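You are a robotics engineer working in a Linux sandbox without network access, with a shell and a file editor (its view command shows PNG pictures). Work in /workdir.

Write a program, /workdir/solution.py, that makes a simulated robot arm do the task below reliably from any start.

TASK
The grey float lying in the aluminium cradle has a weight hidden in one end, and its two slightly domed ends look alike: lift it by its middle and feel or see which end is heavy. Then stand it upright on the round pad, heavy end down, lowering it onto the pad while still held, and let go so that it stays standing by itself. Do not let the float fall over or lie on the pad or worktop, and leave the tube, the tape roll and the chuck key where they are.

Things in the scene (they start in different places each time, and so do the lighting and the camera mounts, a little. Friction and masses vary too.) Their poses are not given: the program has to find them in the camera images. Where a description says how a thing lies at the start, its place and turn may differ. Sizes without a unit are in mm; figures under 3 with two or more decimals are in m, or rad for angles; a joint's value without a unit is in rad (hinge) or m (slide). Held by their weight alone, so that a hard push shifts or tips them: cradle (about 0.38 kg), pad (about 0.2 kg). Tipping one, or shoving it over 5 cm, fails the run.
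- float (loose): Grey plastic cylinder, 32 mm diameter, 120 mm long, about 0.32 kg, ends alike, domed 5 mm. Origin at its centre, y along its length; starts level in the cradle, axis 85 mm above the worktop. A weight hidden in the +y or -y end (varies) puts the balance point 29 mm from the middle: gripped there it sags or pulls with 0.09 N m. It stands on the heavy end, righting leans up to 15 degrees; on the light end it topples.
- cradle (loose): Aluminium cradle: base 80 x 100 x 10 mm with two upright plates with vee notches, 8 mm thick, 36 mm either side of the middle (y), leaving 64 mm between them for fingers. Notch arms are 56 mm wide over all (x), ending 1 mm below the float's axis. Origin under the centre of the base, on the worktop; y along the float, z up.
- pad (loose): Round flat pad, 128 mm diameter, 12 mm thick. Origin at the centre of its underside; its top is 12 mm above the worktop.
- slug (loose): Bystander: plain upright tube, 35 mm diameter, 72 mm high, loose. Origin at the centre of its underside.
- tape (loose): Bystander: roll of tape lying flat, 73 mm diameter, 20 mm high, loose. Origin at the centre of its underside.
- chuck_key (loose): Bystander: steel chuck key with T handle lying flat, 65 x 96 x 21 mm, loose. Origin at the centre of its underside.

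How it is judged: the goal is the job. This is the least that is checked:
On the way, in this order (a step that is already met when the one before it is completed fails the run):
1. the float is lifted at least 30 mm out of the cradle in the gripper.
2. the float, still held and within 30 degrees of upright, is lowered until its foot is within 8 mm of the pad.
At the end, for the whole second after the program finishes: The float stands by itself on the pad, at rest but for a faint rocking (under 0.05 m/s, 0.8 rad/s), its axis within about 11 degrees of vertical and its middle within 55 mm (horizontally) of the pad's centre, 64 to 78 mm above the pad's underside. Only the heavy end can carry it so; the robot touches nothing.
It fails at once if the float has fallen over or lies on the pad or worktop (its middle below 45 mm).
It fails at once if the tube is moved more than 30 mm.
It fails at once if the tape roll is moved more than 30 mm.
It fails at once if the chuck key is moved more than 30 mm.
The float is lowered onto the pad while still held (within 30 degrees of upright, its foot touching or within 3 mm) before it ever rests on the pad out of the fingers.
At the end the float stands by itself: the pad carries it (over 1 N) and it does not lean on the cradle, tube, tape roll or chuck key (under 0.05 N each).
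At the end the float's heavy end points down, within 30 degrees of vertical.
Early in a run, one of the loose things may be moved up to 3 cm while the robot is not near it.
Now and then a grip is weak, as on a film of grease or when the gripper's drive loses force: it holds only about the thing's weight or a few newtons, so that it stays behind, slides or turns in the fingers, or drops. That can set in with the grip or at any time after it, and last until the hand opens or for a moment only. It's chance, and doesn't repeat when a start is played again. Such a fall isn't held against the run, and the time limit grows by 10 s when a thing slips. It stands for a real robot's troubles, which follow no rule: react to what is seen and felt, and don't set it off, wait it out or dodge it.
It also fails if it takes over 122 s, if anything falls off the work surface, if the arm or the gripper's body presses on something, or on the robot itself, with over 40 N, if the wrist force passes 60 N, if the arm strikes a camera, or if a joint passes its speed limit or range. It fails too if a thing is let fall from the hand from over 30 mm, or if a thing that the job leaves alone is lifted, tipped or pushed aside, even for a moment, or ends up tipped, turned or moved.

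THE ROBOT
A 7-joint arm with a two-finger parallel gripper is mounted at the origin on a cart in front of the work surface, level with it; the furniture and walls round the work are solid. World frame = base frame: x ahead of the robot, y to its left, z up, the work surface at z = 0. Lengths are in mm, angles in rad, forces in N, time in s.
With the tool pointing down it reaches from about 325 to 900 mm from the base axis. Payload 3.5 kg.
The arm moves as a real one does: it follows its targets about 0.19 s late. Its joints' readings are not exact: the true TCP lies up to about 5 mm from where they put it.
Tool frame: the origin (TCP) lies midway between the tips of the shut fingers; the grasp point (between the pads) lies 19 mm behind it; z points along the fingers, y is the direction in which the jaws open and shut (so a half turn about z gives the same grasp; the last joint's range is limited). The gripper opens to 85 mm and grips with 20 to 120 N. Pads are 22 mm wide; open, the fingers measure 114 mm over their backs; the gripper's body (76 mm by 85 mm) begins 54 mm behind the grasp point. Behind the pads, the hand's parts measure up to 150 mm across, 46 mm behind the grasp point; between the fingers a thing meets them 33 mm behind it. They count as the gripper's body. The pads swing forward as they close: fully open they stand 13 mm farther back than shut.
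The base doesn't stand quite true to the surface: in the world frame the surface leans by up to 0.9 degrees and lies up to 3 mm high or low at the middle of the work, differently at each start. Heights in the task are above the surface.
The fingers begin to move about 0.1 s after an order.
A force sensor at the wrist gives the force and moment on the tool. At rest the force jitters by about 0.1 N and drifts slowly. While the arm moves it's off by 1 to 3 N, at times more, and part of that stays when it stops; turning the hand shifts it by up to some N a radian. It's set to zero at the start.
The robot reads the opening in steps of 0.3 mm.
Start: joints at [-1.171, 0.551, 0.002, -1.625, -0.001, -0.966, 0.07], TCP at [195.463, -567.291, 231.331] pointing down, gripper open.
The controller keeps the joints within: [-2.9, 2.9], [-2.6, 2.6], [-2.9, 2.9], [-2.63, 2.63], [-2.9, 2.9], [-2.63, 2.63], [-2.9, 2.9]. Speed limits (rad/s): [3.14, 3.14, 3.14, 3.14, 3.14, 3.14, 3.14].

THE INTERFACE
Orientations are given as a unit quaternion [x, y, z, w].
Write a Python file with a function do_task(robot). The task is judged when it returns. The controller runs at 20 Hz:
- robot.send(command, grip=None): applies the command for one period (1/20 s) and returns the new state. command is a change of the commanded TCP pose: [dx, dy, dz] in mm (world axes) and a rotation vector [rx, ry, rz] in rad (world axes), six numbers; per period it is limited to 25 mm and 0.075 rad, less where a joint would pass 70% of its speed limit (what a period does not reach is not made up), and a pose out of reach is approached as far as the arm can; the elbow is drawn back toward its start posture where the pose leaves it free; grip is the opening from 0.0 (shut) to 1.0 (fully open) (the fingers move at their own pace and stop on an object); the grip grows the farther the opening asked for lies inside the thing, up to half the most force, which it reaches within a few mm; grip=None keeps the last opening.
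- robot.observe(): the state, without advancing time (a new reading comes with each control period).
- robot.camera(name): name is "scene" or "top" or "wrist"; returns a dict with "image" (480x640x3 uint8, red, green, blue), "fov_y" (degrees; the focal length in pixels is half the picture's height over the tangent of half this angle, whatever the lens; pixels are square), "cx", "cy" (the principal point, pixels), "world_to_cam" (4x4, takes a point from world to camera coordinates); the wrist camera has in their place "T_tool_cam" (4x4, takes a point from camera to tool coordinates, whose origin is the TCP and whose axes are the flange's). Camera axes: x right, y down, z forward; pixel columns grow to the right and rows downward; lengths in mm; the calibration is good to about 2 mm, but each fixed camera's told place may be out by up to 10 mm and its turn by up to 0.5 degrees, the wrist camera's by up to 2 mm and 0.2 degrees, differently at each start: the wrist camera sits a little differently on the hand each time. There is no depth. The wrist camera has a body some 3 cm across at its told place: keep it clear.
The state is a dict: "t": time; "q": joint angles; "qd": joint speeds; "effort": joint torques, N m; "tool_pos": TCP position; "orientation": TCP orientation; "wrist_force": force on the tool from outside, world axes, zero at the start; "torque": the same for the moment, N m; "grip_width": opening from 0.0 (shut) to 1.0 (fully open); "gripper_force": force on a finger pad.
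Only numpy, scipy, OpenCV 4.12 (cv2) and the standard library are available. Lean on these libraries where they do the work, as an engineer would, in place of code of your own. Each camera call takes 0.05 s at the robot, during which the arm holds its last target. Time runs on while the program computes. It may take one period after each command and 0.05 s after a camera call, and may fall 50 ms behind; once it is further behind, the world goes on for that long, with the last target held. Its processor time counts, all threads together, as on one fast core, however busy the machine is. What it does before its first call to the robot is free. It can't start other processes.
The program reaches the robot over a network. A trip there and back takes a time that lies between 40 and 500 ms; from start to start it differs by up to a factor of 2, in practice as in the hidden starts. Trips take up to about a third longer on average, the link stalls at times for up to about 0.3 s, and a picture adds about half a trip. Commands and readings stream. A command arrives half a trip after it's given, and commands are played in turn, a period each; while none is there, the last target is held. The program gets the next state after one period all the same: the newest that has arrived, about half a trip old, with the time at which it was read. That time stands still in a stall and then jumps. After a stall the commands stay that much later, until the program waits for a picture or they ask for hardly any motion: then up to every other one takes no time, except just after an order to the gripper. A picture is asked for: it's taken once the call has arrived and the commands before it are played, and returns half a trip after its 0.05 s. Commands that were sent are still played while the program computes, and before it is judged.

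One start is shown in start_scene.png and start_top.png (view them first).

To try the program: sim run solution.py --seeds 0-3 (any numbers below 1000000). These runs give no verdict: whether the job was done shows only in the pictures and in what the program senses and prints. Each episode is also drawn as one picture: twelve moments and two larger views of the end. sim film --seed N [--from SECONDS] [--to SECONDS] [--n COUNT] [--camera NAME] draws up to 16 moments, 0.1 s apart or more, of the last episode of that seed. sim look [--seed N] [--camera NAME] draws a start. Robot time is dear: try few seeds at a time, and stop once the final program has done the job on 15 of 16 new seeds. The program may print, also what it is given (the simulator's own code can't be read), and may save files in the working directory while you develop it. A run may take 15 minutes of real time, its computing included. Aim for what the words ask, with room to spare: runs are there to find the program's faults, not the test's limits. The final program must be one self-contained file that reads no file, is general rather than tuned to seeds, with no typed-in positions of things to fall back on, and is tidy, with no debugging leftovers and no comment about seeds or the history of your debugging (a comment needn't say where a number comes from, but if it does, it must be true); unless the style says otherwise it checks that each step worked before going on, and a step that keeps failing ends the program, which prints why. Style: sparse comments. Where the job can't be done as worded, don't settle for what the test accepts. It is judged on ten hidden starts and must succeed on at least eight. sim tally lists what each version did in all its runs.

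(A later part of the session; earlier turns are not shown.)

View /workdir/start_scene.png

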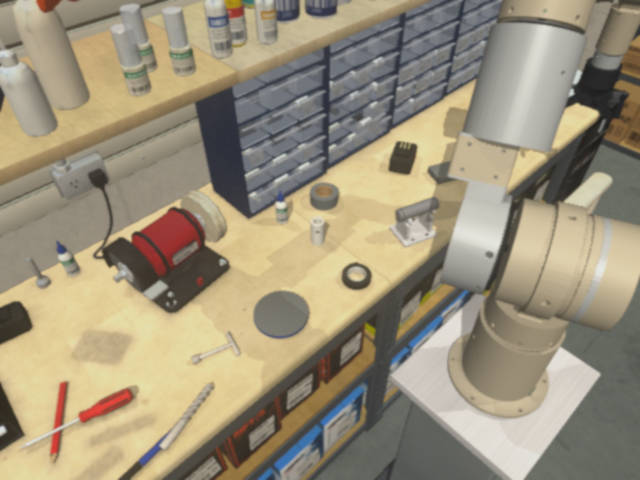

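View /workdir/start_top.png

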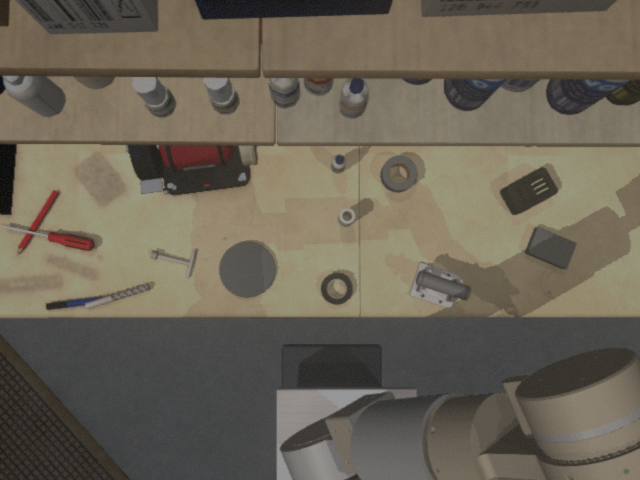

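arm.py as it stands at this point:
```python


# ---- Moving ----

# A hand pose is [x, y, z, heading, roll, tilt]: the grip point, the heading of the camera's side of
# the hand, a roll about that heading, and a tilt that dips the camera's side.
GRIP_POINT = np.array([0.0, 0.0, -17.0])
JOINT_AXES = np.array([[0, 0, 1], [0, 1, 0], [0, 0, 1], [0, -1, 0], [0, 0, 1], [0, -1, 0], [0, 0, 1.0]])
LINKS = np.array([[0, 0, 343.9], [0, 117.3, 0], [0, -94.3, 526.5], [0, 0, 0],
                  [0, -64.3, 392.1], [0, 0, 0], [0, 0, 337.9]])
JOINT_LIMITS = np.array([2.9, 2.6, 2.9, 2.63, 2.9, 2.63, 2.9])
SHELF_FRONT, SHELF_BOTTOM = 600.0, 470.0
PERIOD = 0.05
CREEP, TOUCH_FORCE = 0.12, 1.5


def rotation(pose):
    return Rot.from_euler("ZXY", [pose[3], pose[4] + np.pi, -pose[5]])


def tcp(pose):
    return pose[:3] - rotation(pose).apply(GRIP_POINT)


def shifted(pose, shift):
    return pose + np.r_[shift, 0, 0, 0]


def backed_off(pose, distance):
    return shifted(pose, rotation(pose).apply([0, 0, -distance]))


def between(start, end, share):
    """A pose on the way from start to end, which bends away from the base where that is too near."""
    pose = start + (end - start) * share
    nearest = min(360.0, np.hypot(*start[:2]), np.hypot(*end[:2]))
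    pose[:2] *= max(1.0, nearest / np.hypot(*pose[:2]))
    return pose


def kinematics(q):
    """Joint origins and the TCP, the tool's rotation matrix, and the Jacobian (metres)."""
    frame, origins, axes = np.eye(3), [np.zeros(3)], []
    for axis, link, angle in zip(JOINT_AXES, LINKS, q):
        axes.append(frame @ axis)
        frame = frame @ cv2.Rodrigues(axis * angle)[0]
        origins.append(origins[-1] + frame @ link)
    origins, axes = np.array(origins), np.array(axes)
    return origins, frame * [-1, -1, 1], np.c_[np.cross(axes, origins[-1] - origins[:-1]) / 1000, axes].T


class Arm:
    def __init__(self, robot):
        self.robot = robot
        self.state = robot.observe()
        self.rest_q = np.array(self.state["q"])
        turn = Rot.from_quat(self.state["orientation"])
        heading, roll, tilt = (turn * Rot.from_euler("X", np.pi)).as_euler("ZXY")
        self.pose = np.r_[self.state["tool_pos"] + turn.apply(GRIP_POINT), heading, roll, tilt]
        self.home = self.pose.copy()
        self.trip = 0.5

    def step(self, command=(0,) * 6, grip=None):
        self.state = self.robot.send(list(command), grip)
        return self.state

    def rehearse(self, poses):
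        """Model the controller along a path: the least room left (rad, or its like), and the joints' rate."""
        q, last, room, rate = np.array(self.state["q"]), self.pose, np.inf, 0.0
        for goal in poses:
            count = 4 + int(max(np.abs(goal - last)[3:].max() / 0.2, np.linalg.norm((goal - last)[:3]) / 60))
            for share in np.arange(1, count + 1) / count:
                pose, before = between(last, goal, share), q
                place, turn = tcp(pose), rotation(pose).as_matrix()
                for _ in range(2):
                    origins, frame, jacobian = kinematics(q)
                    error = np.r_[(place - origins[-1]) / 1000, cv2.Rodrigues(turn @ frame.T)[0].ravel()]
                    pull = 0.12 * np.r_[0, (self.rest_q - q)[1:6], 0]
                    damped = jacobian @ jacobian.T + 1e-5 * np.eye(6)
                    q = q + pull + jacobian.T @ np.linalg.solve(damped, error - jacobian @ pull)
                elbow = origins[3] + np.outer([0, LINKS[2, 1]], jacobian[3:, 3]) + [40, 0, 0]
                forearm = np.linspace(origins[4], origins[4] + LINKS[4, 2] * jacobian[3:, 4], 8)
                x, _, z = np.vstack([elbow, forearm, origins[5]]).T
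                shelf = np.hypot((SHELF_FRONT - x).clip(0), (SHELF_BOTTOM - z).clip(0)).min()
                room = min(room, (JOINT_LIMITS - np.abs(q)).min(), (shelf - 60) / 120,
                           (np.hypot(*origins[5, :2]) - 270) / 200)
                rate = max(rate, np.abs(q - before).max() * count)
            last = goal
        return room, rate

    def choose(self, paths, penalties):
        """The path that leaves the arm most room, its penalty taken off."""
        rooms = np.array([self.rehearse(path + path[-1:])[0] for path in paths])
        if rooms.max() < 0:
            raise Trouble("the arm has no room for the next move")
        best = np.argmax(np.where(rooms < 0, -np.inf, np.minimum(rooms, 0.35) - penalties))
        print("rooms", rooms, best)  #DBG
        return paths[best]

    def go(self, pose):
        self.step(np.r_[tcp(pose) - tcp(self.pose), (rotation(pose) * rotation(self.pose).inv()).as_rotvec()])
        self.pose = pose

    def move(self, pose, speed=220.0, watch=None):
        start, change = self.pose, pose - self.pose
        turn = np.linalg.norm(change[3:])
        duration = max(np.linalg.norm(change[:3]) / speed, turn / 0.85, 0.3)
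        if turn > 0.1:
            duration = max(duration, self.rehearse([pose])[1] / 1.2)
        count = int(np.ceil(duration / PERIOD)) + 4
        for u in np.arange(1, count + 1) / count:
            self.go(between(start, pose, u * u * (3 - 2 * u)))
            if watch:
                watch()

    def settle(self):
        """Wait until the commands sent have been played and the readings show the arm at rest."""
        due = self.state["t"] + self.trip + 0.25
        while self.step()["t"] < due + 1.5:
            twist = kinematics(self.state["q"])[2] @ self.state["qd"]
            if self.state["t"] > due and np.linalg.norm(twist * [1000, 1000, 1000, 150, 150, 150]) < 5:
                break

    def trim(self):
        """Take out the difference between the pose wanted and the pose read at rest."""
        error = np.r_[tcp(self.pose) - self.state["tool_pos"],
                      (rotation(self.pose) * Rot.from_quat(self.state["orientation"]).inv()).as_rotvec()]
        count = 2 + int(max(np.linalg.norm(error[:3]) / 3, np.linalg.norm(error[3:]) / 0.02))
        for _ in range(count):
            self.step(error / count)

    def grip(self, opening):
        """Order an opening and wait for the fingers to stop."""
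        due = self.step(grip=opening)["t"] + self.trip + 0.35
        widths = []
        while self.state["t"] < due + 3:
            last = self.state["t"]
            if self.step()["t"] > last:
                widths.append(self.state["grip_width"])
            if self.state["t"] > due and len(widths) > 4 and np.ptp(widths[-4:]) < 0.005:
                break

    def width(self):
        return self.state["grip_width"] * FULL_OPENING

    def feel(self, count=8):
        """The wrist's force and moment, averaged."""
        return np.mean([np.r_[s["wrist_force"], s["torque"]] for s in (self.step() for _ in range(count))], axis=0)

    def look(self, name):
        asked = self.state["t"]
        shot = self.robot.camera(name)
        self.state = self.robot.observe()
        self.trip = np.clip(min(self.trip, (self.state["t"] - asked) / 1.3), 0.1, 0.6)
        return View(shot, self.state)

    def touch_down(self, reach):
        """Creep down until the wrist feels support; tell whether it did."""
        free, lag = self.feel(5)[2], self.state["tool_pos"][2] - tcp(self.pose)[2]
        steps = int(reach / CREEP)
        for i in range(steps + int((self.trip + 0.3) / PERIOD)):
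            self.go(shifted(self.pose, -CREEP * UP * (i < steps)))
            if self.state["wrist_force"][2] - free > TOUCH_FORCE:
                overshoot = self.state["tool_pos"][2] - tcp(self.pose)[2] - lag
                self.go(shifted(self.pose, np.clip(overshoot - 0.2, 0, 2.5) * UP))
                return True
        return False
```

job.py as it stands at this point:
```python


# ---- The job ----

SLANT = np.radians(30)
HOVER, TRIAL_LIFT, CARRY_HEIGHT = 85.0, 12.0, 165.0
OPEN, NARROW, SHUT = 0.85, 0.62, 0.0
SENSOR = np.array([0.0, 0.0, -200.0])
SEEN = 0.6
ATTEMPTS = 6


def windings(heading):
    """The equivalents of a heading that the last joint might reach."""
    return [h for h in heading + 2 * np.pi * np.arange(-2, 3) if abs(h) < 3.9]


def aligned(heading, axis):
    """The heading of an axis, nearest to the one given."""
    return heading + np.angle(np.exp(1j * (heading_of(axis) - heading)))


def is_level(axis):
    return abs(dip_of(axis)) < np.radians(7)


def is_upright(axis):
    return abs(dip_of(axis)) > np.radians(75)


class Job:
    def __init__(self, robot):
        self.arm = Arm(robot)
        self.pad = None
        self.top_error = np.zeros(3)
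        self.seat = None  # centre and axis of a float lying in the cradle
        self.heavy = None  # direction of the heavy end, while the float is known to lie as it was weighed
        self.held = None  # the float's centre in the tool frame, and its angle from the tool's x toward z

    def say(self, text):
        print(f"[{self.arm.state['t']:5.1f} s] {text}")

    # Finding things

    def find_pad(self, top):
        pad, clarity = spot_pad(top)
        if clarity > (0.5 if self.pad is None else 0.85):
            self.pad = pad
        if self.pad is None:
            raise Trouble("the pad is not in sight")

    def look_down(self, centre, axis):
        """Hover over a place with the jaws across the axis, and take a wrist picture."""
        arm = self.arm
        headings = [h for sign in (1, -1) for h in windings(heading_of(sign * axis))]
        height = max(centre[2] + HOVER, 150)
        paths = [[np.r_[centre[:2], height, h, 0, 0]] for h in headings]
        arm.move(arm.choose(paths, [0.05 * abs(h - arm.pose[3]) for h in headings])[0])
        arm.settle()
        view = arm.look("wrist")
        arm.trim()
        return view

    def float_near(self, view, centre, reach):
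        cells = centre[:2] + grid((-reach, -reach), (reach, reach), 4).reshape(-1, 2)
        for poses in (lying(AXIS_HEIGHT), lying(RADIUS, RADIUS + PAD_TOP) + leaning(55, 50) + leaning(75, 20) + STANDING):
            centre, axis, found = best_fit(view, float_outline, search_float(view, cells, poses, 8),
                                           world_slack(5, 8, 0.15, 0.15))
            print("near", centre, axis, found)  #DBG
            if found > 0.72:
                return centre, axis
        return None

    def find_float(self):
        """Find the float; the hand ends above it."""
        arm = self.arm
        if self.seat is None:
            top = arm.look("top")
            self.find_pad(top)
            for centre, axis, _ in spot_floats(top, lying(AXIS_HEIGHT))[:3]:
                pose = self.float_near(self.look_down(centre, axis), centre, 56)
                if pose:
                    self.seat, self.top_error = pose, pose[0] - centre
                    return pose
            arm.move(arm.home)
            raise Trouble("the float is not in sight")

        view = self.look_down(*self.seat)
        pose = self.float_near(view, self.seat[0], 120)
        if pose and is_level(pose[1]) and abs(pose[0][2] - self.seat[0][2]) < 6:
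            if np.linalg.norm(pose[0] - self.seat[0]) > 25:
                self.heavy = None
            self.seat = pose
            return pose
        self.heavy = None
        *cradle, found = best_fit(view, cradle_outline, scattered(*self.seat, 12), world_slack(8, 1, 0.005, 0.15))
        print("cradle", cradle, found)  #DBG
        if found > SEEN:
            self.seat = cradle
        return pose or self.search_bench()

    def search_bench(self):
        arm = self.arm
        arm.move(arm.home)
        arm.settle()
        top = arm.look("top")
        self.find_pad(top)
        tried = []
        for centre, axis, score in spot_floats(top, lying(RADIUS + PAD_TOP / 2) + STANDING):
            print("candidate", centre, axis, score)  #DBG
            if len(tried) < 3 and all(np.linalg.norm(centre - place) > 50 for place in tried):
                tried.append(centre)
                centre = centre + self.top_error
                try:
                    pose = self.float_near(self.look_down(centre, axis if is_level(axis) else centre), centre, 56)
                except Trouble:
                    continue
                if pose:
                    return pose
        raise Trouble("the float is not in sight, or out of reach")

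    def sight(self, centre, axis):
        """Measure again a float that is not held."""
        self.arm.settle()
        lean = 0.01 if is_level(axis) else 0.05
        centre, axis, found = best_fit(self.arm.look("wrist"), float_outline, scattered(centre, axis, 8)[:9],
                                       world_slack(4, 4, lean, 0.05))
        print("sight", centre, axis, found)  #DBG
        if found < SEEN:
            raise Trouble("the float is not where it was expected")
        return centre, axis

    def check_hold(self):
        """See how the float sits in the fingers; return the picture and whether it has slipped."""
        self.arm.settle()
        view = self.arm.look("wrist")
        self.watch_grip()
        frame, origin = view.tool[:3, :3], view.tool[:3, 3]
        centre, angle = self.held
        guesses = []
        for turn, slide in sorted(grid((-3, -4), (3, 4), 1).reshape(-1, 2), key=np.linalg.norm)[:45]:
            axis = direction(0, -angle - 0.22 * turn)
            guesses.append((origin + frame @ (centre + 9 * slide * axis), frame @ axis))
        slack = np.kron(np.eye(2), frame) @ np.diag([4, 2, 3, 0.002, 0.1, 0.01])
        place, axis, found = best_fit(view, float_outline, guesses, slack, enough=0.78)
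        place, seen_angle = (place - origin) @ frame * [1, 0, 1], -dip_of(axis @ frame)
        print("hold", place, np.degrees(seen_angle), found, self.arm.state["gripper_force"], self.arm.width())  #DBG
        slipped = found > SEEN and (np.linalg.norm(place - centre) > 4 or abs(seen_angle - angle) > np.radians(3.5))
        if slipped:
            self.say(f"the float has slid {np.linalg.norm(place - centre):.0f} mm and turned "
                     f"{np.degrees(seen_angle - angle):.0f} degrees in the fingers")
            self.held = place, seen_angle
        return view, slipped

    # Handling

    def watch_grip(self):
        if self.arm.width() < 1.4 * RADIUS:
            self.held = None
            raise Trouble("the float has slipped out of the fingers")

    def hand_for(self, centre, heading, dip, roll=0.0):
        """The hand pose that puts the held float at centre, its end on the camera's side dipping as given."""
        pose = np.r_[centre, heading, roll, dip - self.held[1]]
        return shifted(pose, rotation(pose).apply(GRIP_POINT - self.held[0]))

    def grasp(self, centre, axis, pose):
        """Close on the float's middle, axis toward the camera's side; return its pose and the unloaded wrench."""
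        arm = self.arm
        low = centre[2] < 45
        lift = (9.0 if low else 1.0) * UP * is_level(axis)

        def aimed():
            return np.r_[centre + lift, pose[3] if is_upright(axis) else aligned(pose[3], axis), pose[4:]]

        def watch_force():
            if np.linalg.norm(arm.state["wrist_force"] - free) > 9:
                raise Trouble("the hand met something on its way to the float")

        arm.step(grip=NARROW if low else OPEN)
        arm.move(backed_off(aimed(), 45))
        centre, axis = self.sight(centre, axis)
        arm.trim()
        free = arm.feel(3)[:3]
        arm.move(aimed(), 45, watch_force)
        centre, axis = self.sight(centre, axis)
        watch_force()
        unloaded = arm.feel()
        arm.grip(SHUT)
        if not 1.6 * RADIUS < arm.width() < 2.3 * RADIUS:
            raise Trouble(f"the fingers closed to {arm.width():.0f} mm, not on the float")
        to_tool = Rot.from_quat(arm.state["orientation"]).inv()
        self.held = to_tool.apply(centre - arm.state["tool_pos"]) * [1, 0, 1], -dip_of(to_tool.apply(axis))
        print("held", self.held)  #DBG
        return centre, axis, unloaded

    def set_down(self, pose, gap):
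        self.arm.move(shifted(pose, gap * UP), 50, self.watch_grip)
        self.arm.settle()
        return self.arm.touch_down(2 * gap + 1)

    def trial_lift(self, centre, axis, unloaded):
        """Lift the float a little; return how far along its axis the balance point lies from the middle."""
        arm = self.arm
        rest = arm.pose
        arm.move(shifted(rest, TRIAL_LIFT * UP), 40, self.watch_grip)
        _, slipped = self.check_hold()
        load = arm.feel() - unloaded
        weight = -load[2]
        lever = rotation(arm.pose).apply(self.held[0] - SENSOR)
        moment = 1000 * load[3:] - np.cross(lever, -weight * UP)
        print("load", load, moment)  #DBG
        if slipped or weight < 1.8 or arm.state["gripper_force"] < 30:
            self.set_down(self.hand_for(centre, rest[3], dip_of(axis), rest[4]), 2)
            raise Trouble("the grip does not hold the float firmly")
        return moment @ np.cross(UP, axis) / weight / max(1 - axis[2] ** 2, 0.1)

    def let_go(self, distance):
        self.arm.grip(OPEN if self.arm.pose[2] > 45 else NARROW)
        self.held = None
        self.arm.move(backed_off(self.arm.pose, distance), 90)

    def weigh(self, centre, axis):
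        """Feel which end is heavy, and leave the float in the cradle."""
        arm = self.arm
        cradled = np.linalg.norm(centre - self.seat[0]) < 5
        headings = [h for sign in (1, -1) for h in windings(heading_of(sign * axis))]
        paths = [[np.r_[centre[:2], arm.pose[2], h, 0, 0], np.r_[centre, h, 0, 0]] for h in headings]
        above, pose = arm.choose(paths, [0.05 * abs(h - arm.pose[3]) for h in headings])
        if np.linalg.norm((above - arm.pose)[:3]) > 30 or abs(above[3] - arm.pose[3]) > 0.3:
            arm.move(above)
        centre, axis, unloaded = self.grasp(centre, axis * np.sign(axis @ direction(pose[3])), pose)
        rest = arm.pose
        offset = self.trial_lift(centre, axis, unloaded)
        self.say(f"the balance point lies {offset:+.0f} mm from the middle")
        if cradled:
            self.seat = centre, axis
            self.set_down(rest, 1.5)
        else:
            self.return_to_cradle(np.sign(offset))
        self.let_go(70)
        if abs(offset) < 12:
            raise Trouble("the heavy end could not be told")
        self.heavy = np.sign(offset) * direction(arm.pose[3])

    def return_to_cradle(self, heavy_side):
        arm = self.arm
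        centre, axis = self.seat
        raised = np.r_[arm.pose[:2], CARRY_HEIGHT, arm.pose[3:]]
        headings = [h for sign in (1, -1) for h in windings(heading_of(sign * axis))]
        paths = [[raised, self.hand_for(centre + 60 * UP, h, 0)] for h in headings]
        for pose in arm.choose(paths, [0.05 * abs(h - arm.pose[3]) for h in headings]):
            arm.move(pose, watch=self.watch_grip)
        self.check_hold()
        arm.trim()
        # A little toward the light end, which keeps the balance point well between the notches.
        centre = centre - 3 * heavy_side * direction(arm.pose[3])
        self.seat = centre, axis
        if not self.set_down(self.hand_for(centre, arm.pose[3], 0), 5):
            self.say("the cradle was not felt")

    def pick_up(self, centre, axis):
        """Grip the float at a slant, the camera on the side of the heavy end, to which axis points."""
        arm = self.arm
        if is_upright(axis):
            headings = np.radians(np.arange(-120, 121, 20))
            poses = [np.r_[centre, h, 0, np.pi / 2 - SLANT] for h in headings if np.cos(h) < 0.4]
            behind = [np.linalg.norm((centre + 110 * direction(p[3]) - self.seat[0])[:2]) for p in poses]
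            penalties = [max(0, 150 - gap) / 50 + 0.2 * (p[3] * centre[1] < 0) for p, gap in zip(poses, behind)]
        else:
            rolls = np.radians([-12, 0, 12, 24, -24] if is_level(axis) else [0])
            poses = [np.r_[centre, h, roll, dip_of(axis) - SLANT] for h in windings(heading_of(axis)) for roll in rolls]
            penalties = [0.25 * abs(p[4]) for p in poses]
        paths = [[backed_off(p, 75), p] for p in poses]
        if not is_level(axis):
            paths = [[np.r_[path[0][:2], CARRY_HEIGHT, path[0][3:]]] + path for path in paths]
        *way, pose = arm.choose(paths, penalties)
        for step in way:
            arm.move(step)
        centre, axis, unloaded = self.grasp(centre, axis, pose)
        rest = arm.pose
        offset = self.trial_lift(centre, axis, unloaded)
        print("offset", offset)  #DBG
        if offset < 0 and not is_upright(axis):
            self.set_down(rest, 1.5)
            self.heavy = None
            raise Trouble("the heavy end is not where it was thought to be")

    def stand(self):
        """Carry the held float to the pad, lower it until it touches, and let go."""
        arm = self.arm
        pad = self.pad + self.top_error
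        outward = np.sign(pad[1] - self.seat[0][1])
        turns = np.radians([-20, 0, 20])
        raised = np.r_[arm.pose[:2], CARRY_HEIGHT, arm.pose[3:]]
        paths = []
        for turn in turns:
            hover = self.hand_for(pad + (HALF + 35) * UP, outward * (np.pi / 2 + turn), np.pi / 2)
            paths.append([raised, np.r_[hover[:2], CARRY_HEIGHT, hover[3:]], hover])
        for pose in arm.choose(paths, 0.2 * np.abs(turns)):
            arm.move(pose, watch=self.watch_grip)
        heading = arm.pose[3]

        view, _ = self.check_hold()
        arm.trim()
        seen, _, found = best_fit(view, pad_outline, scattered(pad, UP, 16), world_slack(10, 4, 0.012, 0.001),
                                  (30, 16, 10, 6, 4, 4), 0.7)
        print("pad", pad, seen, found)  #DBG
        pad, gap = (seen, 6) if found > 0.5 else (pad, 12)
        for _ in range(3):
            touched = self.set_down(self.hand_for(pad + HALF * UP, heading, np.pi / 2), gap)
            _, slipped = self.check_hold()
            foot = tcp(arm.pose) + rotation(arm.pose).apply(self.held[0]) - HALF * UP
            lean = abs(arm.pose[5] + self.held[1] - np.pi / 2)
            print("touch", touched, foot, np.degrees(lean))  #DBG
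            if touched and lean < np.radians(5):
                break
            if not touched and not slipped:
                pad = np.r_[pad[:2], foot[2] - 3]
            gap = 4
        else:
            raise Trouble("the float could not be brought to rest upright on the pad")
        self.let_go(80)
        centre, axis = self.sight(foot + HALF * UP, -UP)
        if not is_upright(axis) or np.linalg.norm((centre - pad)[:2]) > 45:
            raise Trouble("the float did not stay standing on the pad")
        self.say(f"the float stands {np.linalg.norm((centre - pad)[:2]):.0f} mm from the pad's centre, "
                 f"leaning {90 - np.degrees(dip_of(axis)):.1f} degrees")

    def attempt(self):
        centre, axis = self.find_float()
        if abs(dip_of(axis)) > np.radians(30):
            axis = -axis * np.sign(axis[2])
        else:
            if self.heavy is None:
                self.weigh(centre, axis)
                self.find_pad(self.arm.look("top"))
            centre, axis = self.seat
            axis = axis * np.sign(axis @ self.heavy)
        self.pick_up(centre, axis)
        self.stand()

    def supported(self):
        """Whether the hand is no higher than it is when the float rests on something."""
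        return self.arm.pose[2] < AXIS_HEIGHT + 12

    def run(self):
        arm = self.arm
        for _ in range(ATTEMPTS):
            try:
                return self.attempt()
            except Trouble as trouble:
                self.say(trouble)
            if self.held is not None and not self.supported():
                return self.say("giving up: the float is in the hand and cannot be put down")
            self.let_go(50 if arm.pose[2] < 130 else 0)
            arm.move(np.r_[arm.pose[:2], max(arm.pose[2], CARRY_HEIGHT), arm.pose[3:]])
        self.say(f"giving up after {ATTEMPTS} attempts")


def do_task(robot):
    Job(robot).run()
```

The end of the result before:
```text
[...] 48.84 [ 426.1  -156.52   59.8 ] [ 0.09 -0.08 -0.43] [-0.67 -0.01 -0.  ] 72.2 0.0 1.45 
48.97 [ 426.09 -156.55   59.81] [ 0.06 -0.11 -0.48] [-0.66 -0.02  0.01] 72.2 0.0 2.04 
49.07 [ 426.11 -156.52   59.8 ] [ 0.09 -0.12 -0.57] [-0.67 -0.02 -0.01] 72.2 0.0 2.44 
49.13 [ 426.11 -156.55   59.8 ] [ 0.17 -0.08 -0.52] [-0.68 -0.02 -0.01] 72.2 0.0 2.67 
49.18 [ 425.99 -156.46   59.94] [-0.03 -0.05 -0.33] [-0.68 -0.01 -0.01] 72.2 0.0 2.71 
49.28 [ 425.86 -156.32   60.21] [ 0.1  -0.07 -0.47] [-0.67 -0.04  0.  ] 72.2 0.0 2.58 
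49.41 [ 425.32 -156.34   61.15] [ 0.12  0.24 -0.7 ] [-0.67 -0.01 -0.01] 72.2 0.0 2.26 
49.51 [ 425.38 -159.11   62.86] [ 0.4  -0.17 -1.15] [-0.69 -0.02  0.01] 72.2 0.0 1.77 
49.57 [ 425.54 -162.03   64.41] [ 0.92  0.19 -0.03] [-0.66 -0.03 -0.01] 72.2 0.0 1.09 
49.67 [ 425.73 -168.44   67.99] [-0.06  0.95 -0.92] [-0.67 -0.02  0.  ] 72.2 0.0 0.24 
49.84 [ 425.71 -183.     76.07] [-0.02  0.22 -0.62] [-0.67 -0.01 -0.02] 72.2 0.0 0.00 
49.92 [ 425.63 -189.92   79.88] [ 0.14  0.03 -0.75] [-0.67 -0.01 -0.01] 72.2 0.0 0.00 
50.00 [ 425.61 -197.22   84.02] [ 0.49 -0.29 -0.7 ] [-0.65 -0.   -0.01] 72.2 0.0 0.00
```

```bash
cd /workdir; sim film --seed 2 --from 51.6 --to 53.1 --n 16 --camera wrist; ls pics | grep part
```

View /workdir/pics/part_0_2.png

```text
picture: /workdir/pics/part_1_2.png
part_0_2.png
part_1_2.png
```

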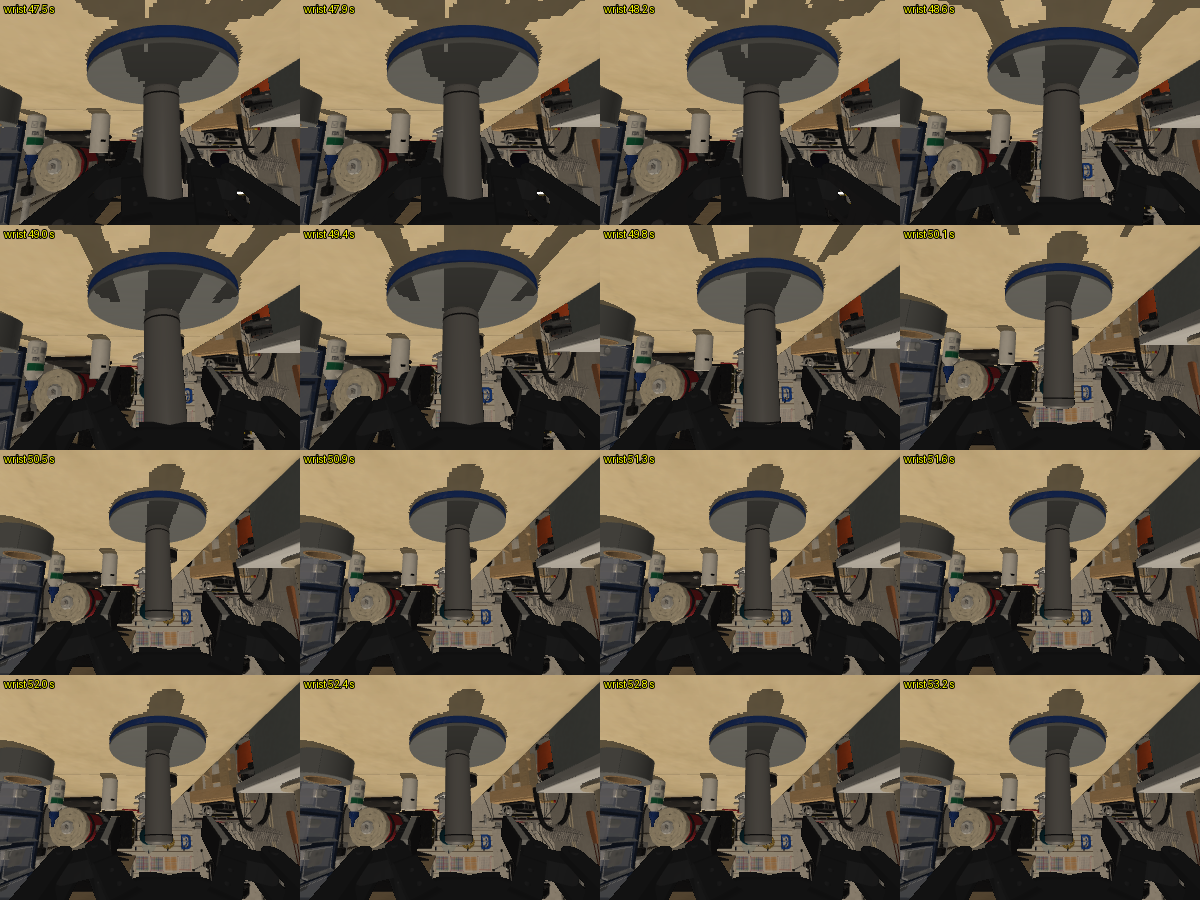

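View /workdir/pics/part_1_2.png

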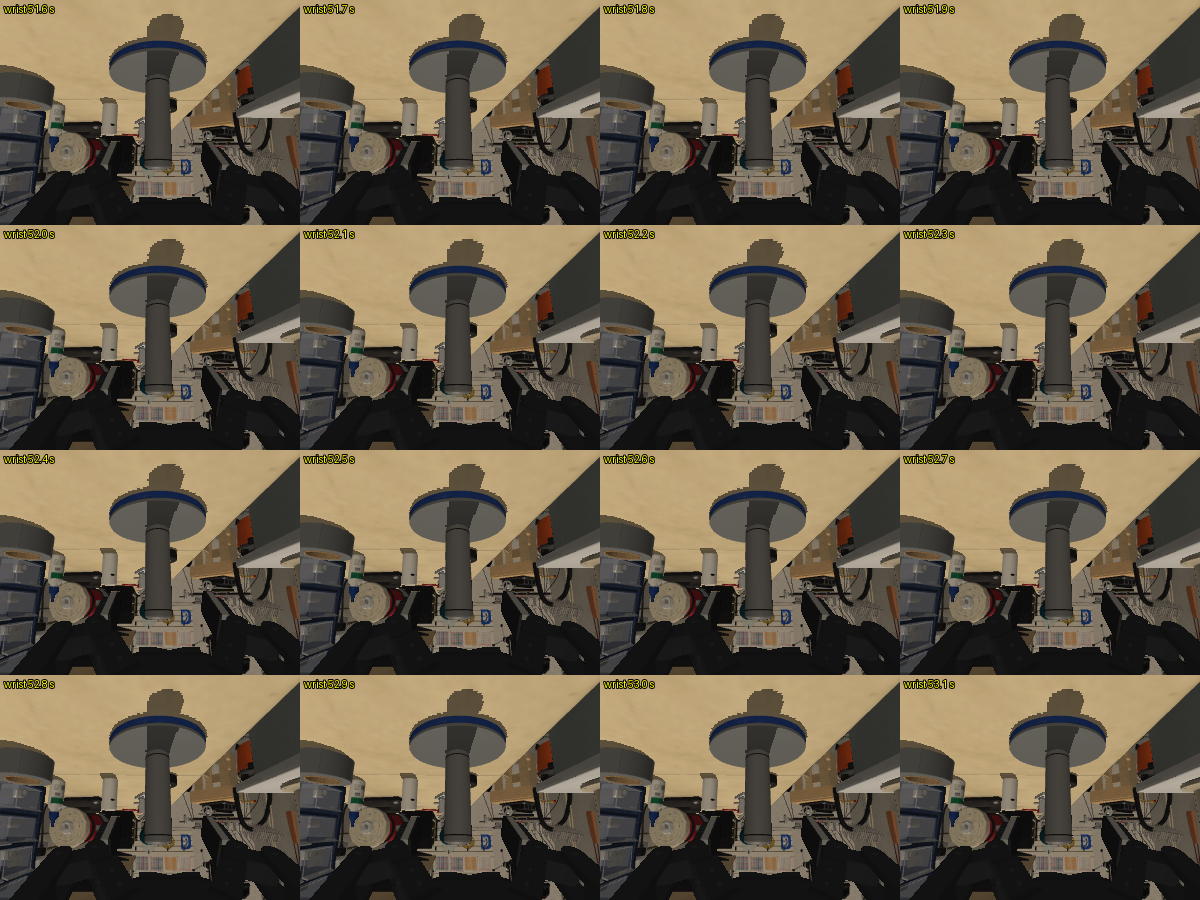

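```bash
cd /workdir; sed -i "s/tag = .*/tag = '%.0f' % abs(spy.pics[0][1]['world_to_cam'][0][3] * 1000)/" hook.py
cat > mc.py <<'E'
import sys
src=open('vis.py').read()+open('arm.py').read()+open('job.py').read()
src=src.replace("        return room, rate","        self.q_end=q;self.why=why\n        return room, rate").replace("                rate = max(","""                t=np.r_[JOINT_LIMITS - np.abs(q),(shelf - 60) / 120,(np.hypot(*origins[5, :2]) - 270) / 200]
                if t.min()<=room: why=(['q1','q2','q3','q4','q5','q6','q7','shelf','base'][t.argmin()],round(share,1))
                rate = max(""")
exec('\n'.join(l for l in src.split('\n') if '#DBG' not in l))
np.set_printoptions(precision=2,suppress=True,linewidth=170)
class Rb:
    def observe(s): return dict(q=np.array([-1.171,0.551,0.002,-1.625,-0.001,-0.966,0.07]),tool_pos=np.array([195.463,-567.291,231.331]),orientation=[0.814,-0.58,0,0],t=0)
rng=np.random.default_rng(0)
for n in range(int(sys.argv[1])):
    j=Job(Rb());a=j.arm;s=rng.choice([-1,1]);c=np.array([rng.uniform(345,480),s*rng.uniform(120,320),85]);yaw=rng.uniform(-.7,.7);hs=rng.choice([-1,1]);ax=direction(hs*np.pi/2+yaw)
    pad=np.array([rng.uniform(345,480),-s*rng.uniform(130,310),12]);res=[]
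    def do(path):
        r,_=a.rehearse(path+path[-1:]);res.append((round(float(r),2),a.why));a.state=dict(q=a.q_end);a.pose=path[-1]
    try:
        H=[h for sg in (1,-1) for h in windings(heading_of(sg*ax))]
        do(a.choose([[np.r_[c[:2],170,h,0,0]] for h in H],[0.05*abs(h-a.pose[3]) for h in H]))
        do([shifted(a.pose,-85*UP),shifted(a.pose,-15*UP)]);res.pop()
        do(j.slanted_path(c,ax));roll=a.pose[4]
        j.held=GRIP_POINT,SLANT;j.seat=c,ax
        do(j.carry_path(pad));ok=True
    except Trouble: ok=False
    if not ok or min(r[0] for r in res)<0.13: print('ok  ' if ok else 'FAIL',c[:2].round(),'in ' if hs*s<0 else 'out',round(yaw*s,2),pad[:2].round(),res)
E
python3 - <<'E'
s=open('job.py').read()
a=s.index("    def pick_up");b=s.index("        for step in way:")
s=s[:a]+'''    def slanted_path(self, centre, axis):
        """The way to a slanted grip, with the camera on the side of the heavy end, to which axis points."""
        if is_upright(axis):
            headings = np.radians([-120, -100, -80, 80, 100, 120])
            poses = [np.r_[centre, h, 0, np.pi / 2 - SLANT] for h in headings]
            gaps = [np.linalg.norm((centre + 110 * direction(h) - self.seat[0])[:2]) for h in headings]
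            penalties = [max(0, 150 - gap) / 50 + 0.2 * (h * centre[1] < 0) for h, gap in zip(headings, gaps)]
        else:
            rolls = np.radians(np.arange(-24, 25, 8) if is_level(axis) else [0])
            poses = [np.r_[centre, h, roll, dip_of(axis) - SLANT] for h in windings(heading_of(axis)) for roll in rolls]
            penalties = [0.25 * abs(pose[4]) for pose in poses]
        paths = [[backed_off(pose, 75), pose] for pose in poses]
        if not is_level(axis):
            paths = [[raised(path[0])] + path for path in paths]
        return self.arm.choose(paths, penalties)

    def carry_path(self, pad):
        """The way to hover over the pad, the arm on the side away from the cradle."""
        outward = np.sign(pad[1] - self.seat[0][1])
        turns = np.radians([-20, 0, 20, 35])
        hovers = [self.hand_for(pad + (HALF + 35) * UP, outward * (np.pi / 2 + turn), np.pi / 2) for turn in turns]
        return self.arm.choose([[raised(self.arm.pose), raised(hover), hover] for hover in hovers], 0.2 * np.abs(turns))

    def pick_up(self, centre, axis):
        arm = self.arm
        *way, pose = self.slanted_path(centre, axis)
'''+s[b:]
a=s.index("        outward = np.sign(pad[1] - self.seat[0][1])\n        turns = np.radians([-20, 0, 20])");b=s.index("            arm.move(pose, watch=self.watch_grip)\n        heading")
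s=s[:a]+"        for pose in self.carry_path(pad):\n"+s[b:]
s=s.replace("        raised = np.r_[arm.pose[:2], CARRY_HEIGHT, arm.pose[3:]]\n","").replace("[[raised, self.hand_for","[[raised(arm.pose), self.hand_for")
s=s.replace("arm.move(np.r_[arm.pose[:2], max(arm.pose[2], CARRY_HEIGHT), arm.pose[3:]])","arm.move(raised(arm.pose))")
s=s.replace("def is_level",'''def raised(pose):
    return np.r_[pose[:2], max(pose[2], CARRY_HEIGHT), pose[3:]]


def is_level''')
open('job.py','w').write(s)
E
time python3 mc.py 150
```

```text
FAIL [381. 128.] out -0.68 [ 455. -294.] [(0.4, ('q4', np.float64(0.8)))]
FAIL [443. 229.] out 0.61 [ 455. -130.] [(0.37, ('q4', np.float64(0.6))), (0.17, ('q4', np.float64(0.8)))]
ok   [ 402. -126.] out 0.53 [436. 246.] [(0.53, ('q4', np.float64(1.0))), (0.4, ('shelf', np.float64(1.0))), (0.0, ('shelf', np.float64(0.6)))]
FAIL [ 397. -319.] in  -0.67 [438. 247.] [(0.69, ('q4', np.float64(1.0)))]
FAIL [398. 147.] out 0.31 [ 416. -186.] [(0.37, ('q4', np.float64(0.8))), (0.05, ('q4', np.float64(0.7)))]
FAIL [ 465. -307.] out 0.2 [422. 188.] [(0.33, ('shelf', np.float64(0.2))), (0.34, ('shelf', np.float64(0.3)))]
ok   [391. 198.] out 0.55 [ 376. -242.] [(0.36, ('q4', np.float64(0.8))), (0.15, ('q4', np.float64(0.6))), (0.1, ('shelf', np.float64(0.6)))]
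FAIL [ 457. -277.] out 0.36 [463. 141.] [(0.4, ('shelf', np.float64(0.2))), (0.45, ('shelf', np.float64(0.2)))]
FAIL [472. 193.] in  -0.55 [ 430. -297.] [(0.41, ('q7', np.float64(1.0)))]
FAIL [ 474. -220.] out 0.1 [429. 309.] [(0.32, ('shelf', np.float64(0.2))), (0.37, ('shelf', np.float64(0.2)))]
ok   [407. 272.] out -0.0 [ 416. -271.] [(0.38, ('q4', np.float64(0.7))), (0.04, ('q4', np.float64(0.9))), (0.01, ('shelf', np.float64(0.6)))]
FAIL [476. 123.] out 0.51 [ 477. -302.] [(0.45, ('q4', np.float64(0.6))), (0.18, ('shelf', np.float64(1.0)))]
FAIL [470. 173.] out 0.05 [ 405. -298.] [(0.44, ('q4', np.float64(0.6))), (0.2, ('q4', np.float64(0.7)))]
FAIL [444. 243.] in  -0.66 [ 442. -133.] [(0.33, ('q4', np.float64(0.7)))]
ok   [ 375. -145.] in  0.3 [424. 230.] [(0.48, ('q4', np.float64(1.0))), (0.08, ('q4', np.float64(0.6))), (0.54, ('q4', np.float64(0.4)))]
FAIL [421. 178.] out -0.12 [ 455. -243.] [(0.39, ('q4', np.float64(0.7))), (0.0, ('q4', np.float64(0.7)))]
FAIL [395. 231.] out 0.13 [ 460. -156.] [(0.38, ('q4', np.float64(0.8))), (0.05, ('q4', np.float64(0.7)))]
ok   [ 477. -275.] out 0.27 [381. 285.] [(0.25, ('shelf', np.float64(0.2))), (0.33, ('shelf', np.float64(0.2))), (0.03, ('shelf', np.float64(0.6)))]
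FAIL [414. 189.] out 0.69 [ 388. -163.] [(0.36, ('q4', np.float64(0.7))), (0.09, ('shelf', np.float64(1.0)))]
FAIL [ 455. -254.] in  -0.64 [470. 265.] [(0.47, ('shelf', np.float64(1.0)))]
ok   [378. 148.] out 0.24 [ 441. -160.] [(0.37, ('q4', np.float64(0.9))), (0.0, ('q4', np.float64(0.6))), (0.02, ('shelf', np.float64(0.7)))]
ok   [357. 316.] out 0.1 [ 346. -269.] [(0.37, ('q4', np.float64(0.8))), (0.01, ('q4', np.float64(1.0))), (0.0, ('q4', np.float64(1.0)))]
FAIL [425. 184.] out -0.44 [ 436. -165.] [(0.4, ('q4', np.float64(0.7)))]
FAIL [409. 303.] out 0.37 [ 469. -153.] [(0.37, ('q4', np.float64(0.7))), (0.23, ('shelf', np.float64(1.0)))]
FAIL [468. 133.] out 0.47 [ 397. -189.] [(0.44, ('q4', np.float64(0.6))), (0.15, ('q4', np.float64(0.7)))]
FAIL [450. 217.] out -0.11 [ 463. -146.] [(0.4, ('q4', np.float64(0.6))), (0.13, ('q4', np.float64(0.8)))]
FAIL [452. 280.] out -0.25 [ 453. -171.] [(0.39, ('q4', np.float64(0.6))), (0.12, ('q4', np.float64(1.0)))]
FAIL [ 402. -316.] in  -0.66 [413. 266.] [(0.7, ('q4', np.float64(1.0)))]
ok   [409. 293.] out 0.28 [ 385. -268.] [(0.37, ('q4', np.float64(0.7))), (0.2, ('q4', np.float64(0.8))), (0.09, ('shelf', np.float64(0.6)))]
FAIL [358. 198.] out -0.6 [ 409. -207.] [(0.3, ('q7', np.float64(1.0)))]
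FAIL [424. 128.] out 0.3 [ 422. -279.] [(0.39, ('q4', np.float64(0.7))), (0.14, ('q4', np.float64(0.7)))]
FAIL [404. 238.] out -0.52 [ 443. -180.] [(0.32, ('q7', np.float64(1.0))), (0.01, ('q4', np.float64(1.0)))]
FAIL [479. 305.] in  -0.49 [ 425. -255.] [(0.34, ('q4', np.float64(0.5)))]
ok   [424. 215.] out -0.34 [ 355. -133.] [(0.39, ('q4', np.float64(0.7))), (0.01, ('q4', np.float64(1.0))), (0.02, ('shelf', np.float64(0.7)))]
FAIL [403. 128.] out -0.43 [ 473. -159.] [(0.4, ('q4', np.float64(0.8)))]
FAIL [447. 258.] out 0.58 [ 456. -162.] [(0.37, ('q4', np.float64(0.6))), (0.19, ('q4', np.float64(0.8)))]
FAIL [357. 205.] out -0.14 [ 372. -299.] [(0.38, ('q4', np.float64(0.9)))]
FAIL [ 424. -312.] out -0.3 [477. 233.] [(0.66, ('shelf', np.float64(1.0))), (0.45, ('q4', np.float64(1.0)))]
FAIL [458. 276.] out 0.54 [ 430. -194.] [(0.37, ('q4', np.float64(0.6))), (0.23, ('q4', np.float64(0.8)))]
ok   [424. 267.] out 0.03 [ 407. -182.] [(0.38, ('q4', np.float64(0.7))), (0.14, ('q4', np.float64(0.8))), (0.08, ('shelf', np.float64(0.6)))]
FAIL [ 439. -259.] out 0.43 [476. 251.] [(0.55, ('shelf', np.float64(0.2))), (0.59, ('shelf', np.float64(0.2)))]
FAIL [455. 163.] out -0.59 [ 419. -165.] [(0.43, ('q7', np.float64(1.0))), (0.02, ('q4', np.float64(1.0)))]
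ok   [397. 245.] out 0.13 [ 391. -185.] [(0.38, ('q4', np.float64(0.8))), (0.07, ('q4', np.float64(0.7))), (0.2, ('shelf', np.float64(0.7)))]
FAIL [ 459. -136.] out -0.53 [472. 177.] [(0.53, ('shelf', np.float64(1.0))), (0.4, ('q4', np.float64(1.0)))]
ok   [449. 220.] in  -0.44 [ 385. -233.] [(0.4, ('q4', np.float64(0.6))), (0.09, ('q7', np.float64(1.0))), (0.1, ('q7', np.float64(0.2)))]
FAIL [410. 320.] out 0.39 [ 457. -177.] [(0.37, ('q4', np.float64(0.7))), (0.2, ('q4', np.float64(0.8)))]
FAIL [ 376. -250.] out 0.33 [461. 179.] [(0.59, ('q4', np.float64(1.0))), (0.52, ('q4', np.float64(1.0)))]
ok   [422. 246.] out 0.55 [ 368. -157.] [(0.37, ('q4', np.float64(0.7))), (0.21, ('shelf', np.float64(1.0))), (0.04, ('shelf', np.float64(0.6)))]
ok   [ 389. -306.] out 0.04 [466. 213.] [(0.68, ('q4', np.float64(1.0))), (0.5, ('q4', np.float64(0.2))), (0.03, ('shelf', np.float64(0.6)))]
ok   [ 435. -121.] out 0.44 [402. 198.] [(0.58, ('q4', np.float64(0.8))), (0.46, ('q7', np.float64(0.8))), (0.01, ('shelf', np.float64(0.6)))]
ok   [ 472. -125.] out 0.44 [378. 262.] [(0.4, ('shelf', np.float64(0.2))), (0.32, ('shelf', np.float64(1.0))), (0.03, ('shelf', np.float64(0.6)))]
FAIL [ 378. -179.] out 0.11 [475. 213.] [(0.51, ('q4', np.float64(1.0))), (0.43, ('q4', np.float64(1.0)))]
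FAIL [349. 133.] out -0.66 [ 435. -170.] [(0.39, ('q7', np.float64(1.0)))]
FAIL [399. 220.] out -0.42 [ 470. -166.] [(0.39, ('q4', np.float64(0.8)))]
FAIL [426. 292.] out -0.05 [ 457. -224.] [(0.39, ('q4', np.float64(0.7))), (0.11, ('q4', np.float64(0.9)))]
FAIL [ 442. -302.] in  -0.62 [453. 152.] [(0.54, ('shelf', np.float64(1.0)))]
FAIL [363. 223.] out -0.15 [ 452. -214.] [(0.38, ('q4', np.float64(0.8)))]
FAIL [421. 316.] out -0.11 [ 478. -205.] [(0.39, ('q4', np.float64(0.7))), (0.11, ('q4', np.float64(0.9)))]
FAIL [ 478. -283.] out 0.53 [459. 176.] [(0.31, ('shelf', np.float64(1.0))), (0.24, ('shelf', np.float64(0.1)))]
FAIL [ 469. -178.] in  -0.44 [357. 294.] [(0.41, ('shelf', np.float64(1.0))), (0.03, ('shelf', np.float64(1.0)))]
ok   [ 408. -318.] out 0.68 [395. 190.] [(0.74, ('shelf', np.float64(0.2))), (0.45, ('shelf', np.float64(1.0))), (0.1, ('shelf', np.float64(0.6)))]
ok   [ 399. -284.] in  -0.55 [376. 136.] [(0.65, ('q4', np.float64(1.0))), (0.07, ('shelf', np.float64(1.0))), (0.12, ('q7', np.float64(0.8)))]
ok   [ 447. -219.] in  -0.48 [346. 250.] [(0.56, ('shelf', np.float64(1.0))), (0.12, ('q7', np.float64(1.0))), (0.1, ('shelf', np.float64(1.0)))]
FAIL [379. 162.] out 0.18 [ 412. -164.] [(0.37, ('q4', np.float64(0.8)))]
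FAIL [464. 230.] out 0.29 [ 406. -274.] [(0.4, ('q4', np.float64(0.6))), (0.23, ('q4', np.float64(0.8)))]
FAIL [461. 227.] out -0.17 [ 441. -258.] [(0.41, ('q4', np.float64(0.6))), (0.11, ('q4', np.float64(0.9)))]
FAIL [459. 235.] out 0.02 [ 415. -290.] [(0.4, ('q4', np.float64(0.6))), (0.19, ('q4', np.float64(0.8)))]
FAIL [459. 221.] in  -0.58 [ 406. -182.] [(0.32, ('q7', np.float64(1.0)))]
FAIL [460. 156.] out -0.03 [ 424. -269.] [(0.43, ('q4', np.float64(0.6))), (0.12, ('q4', np.float64(0.8)))]

real	0m43.949s
user	0m44.374s
sys	0m0.086s
```

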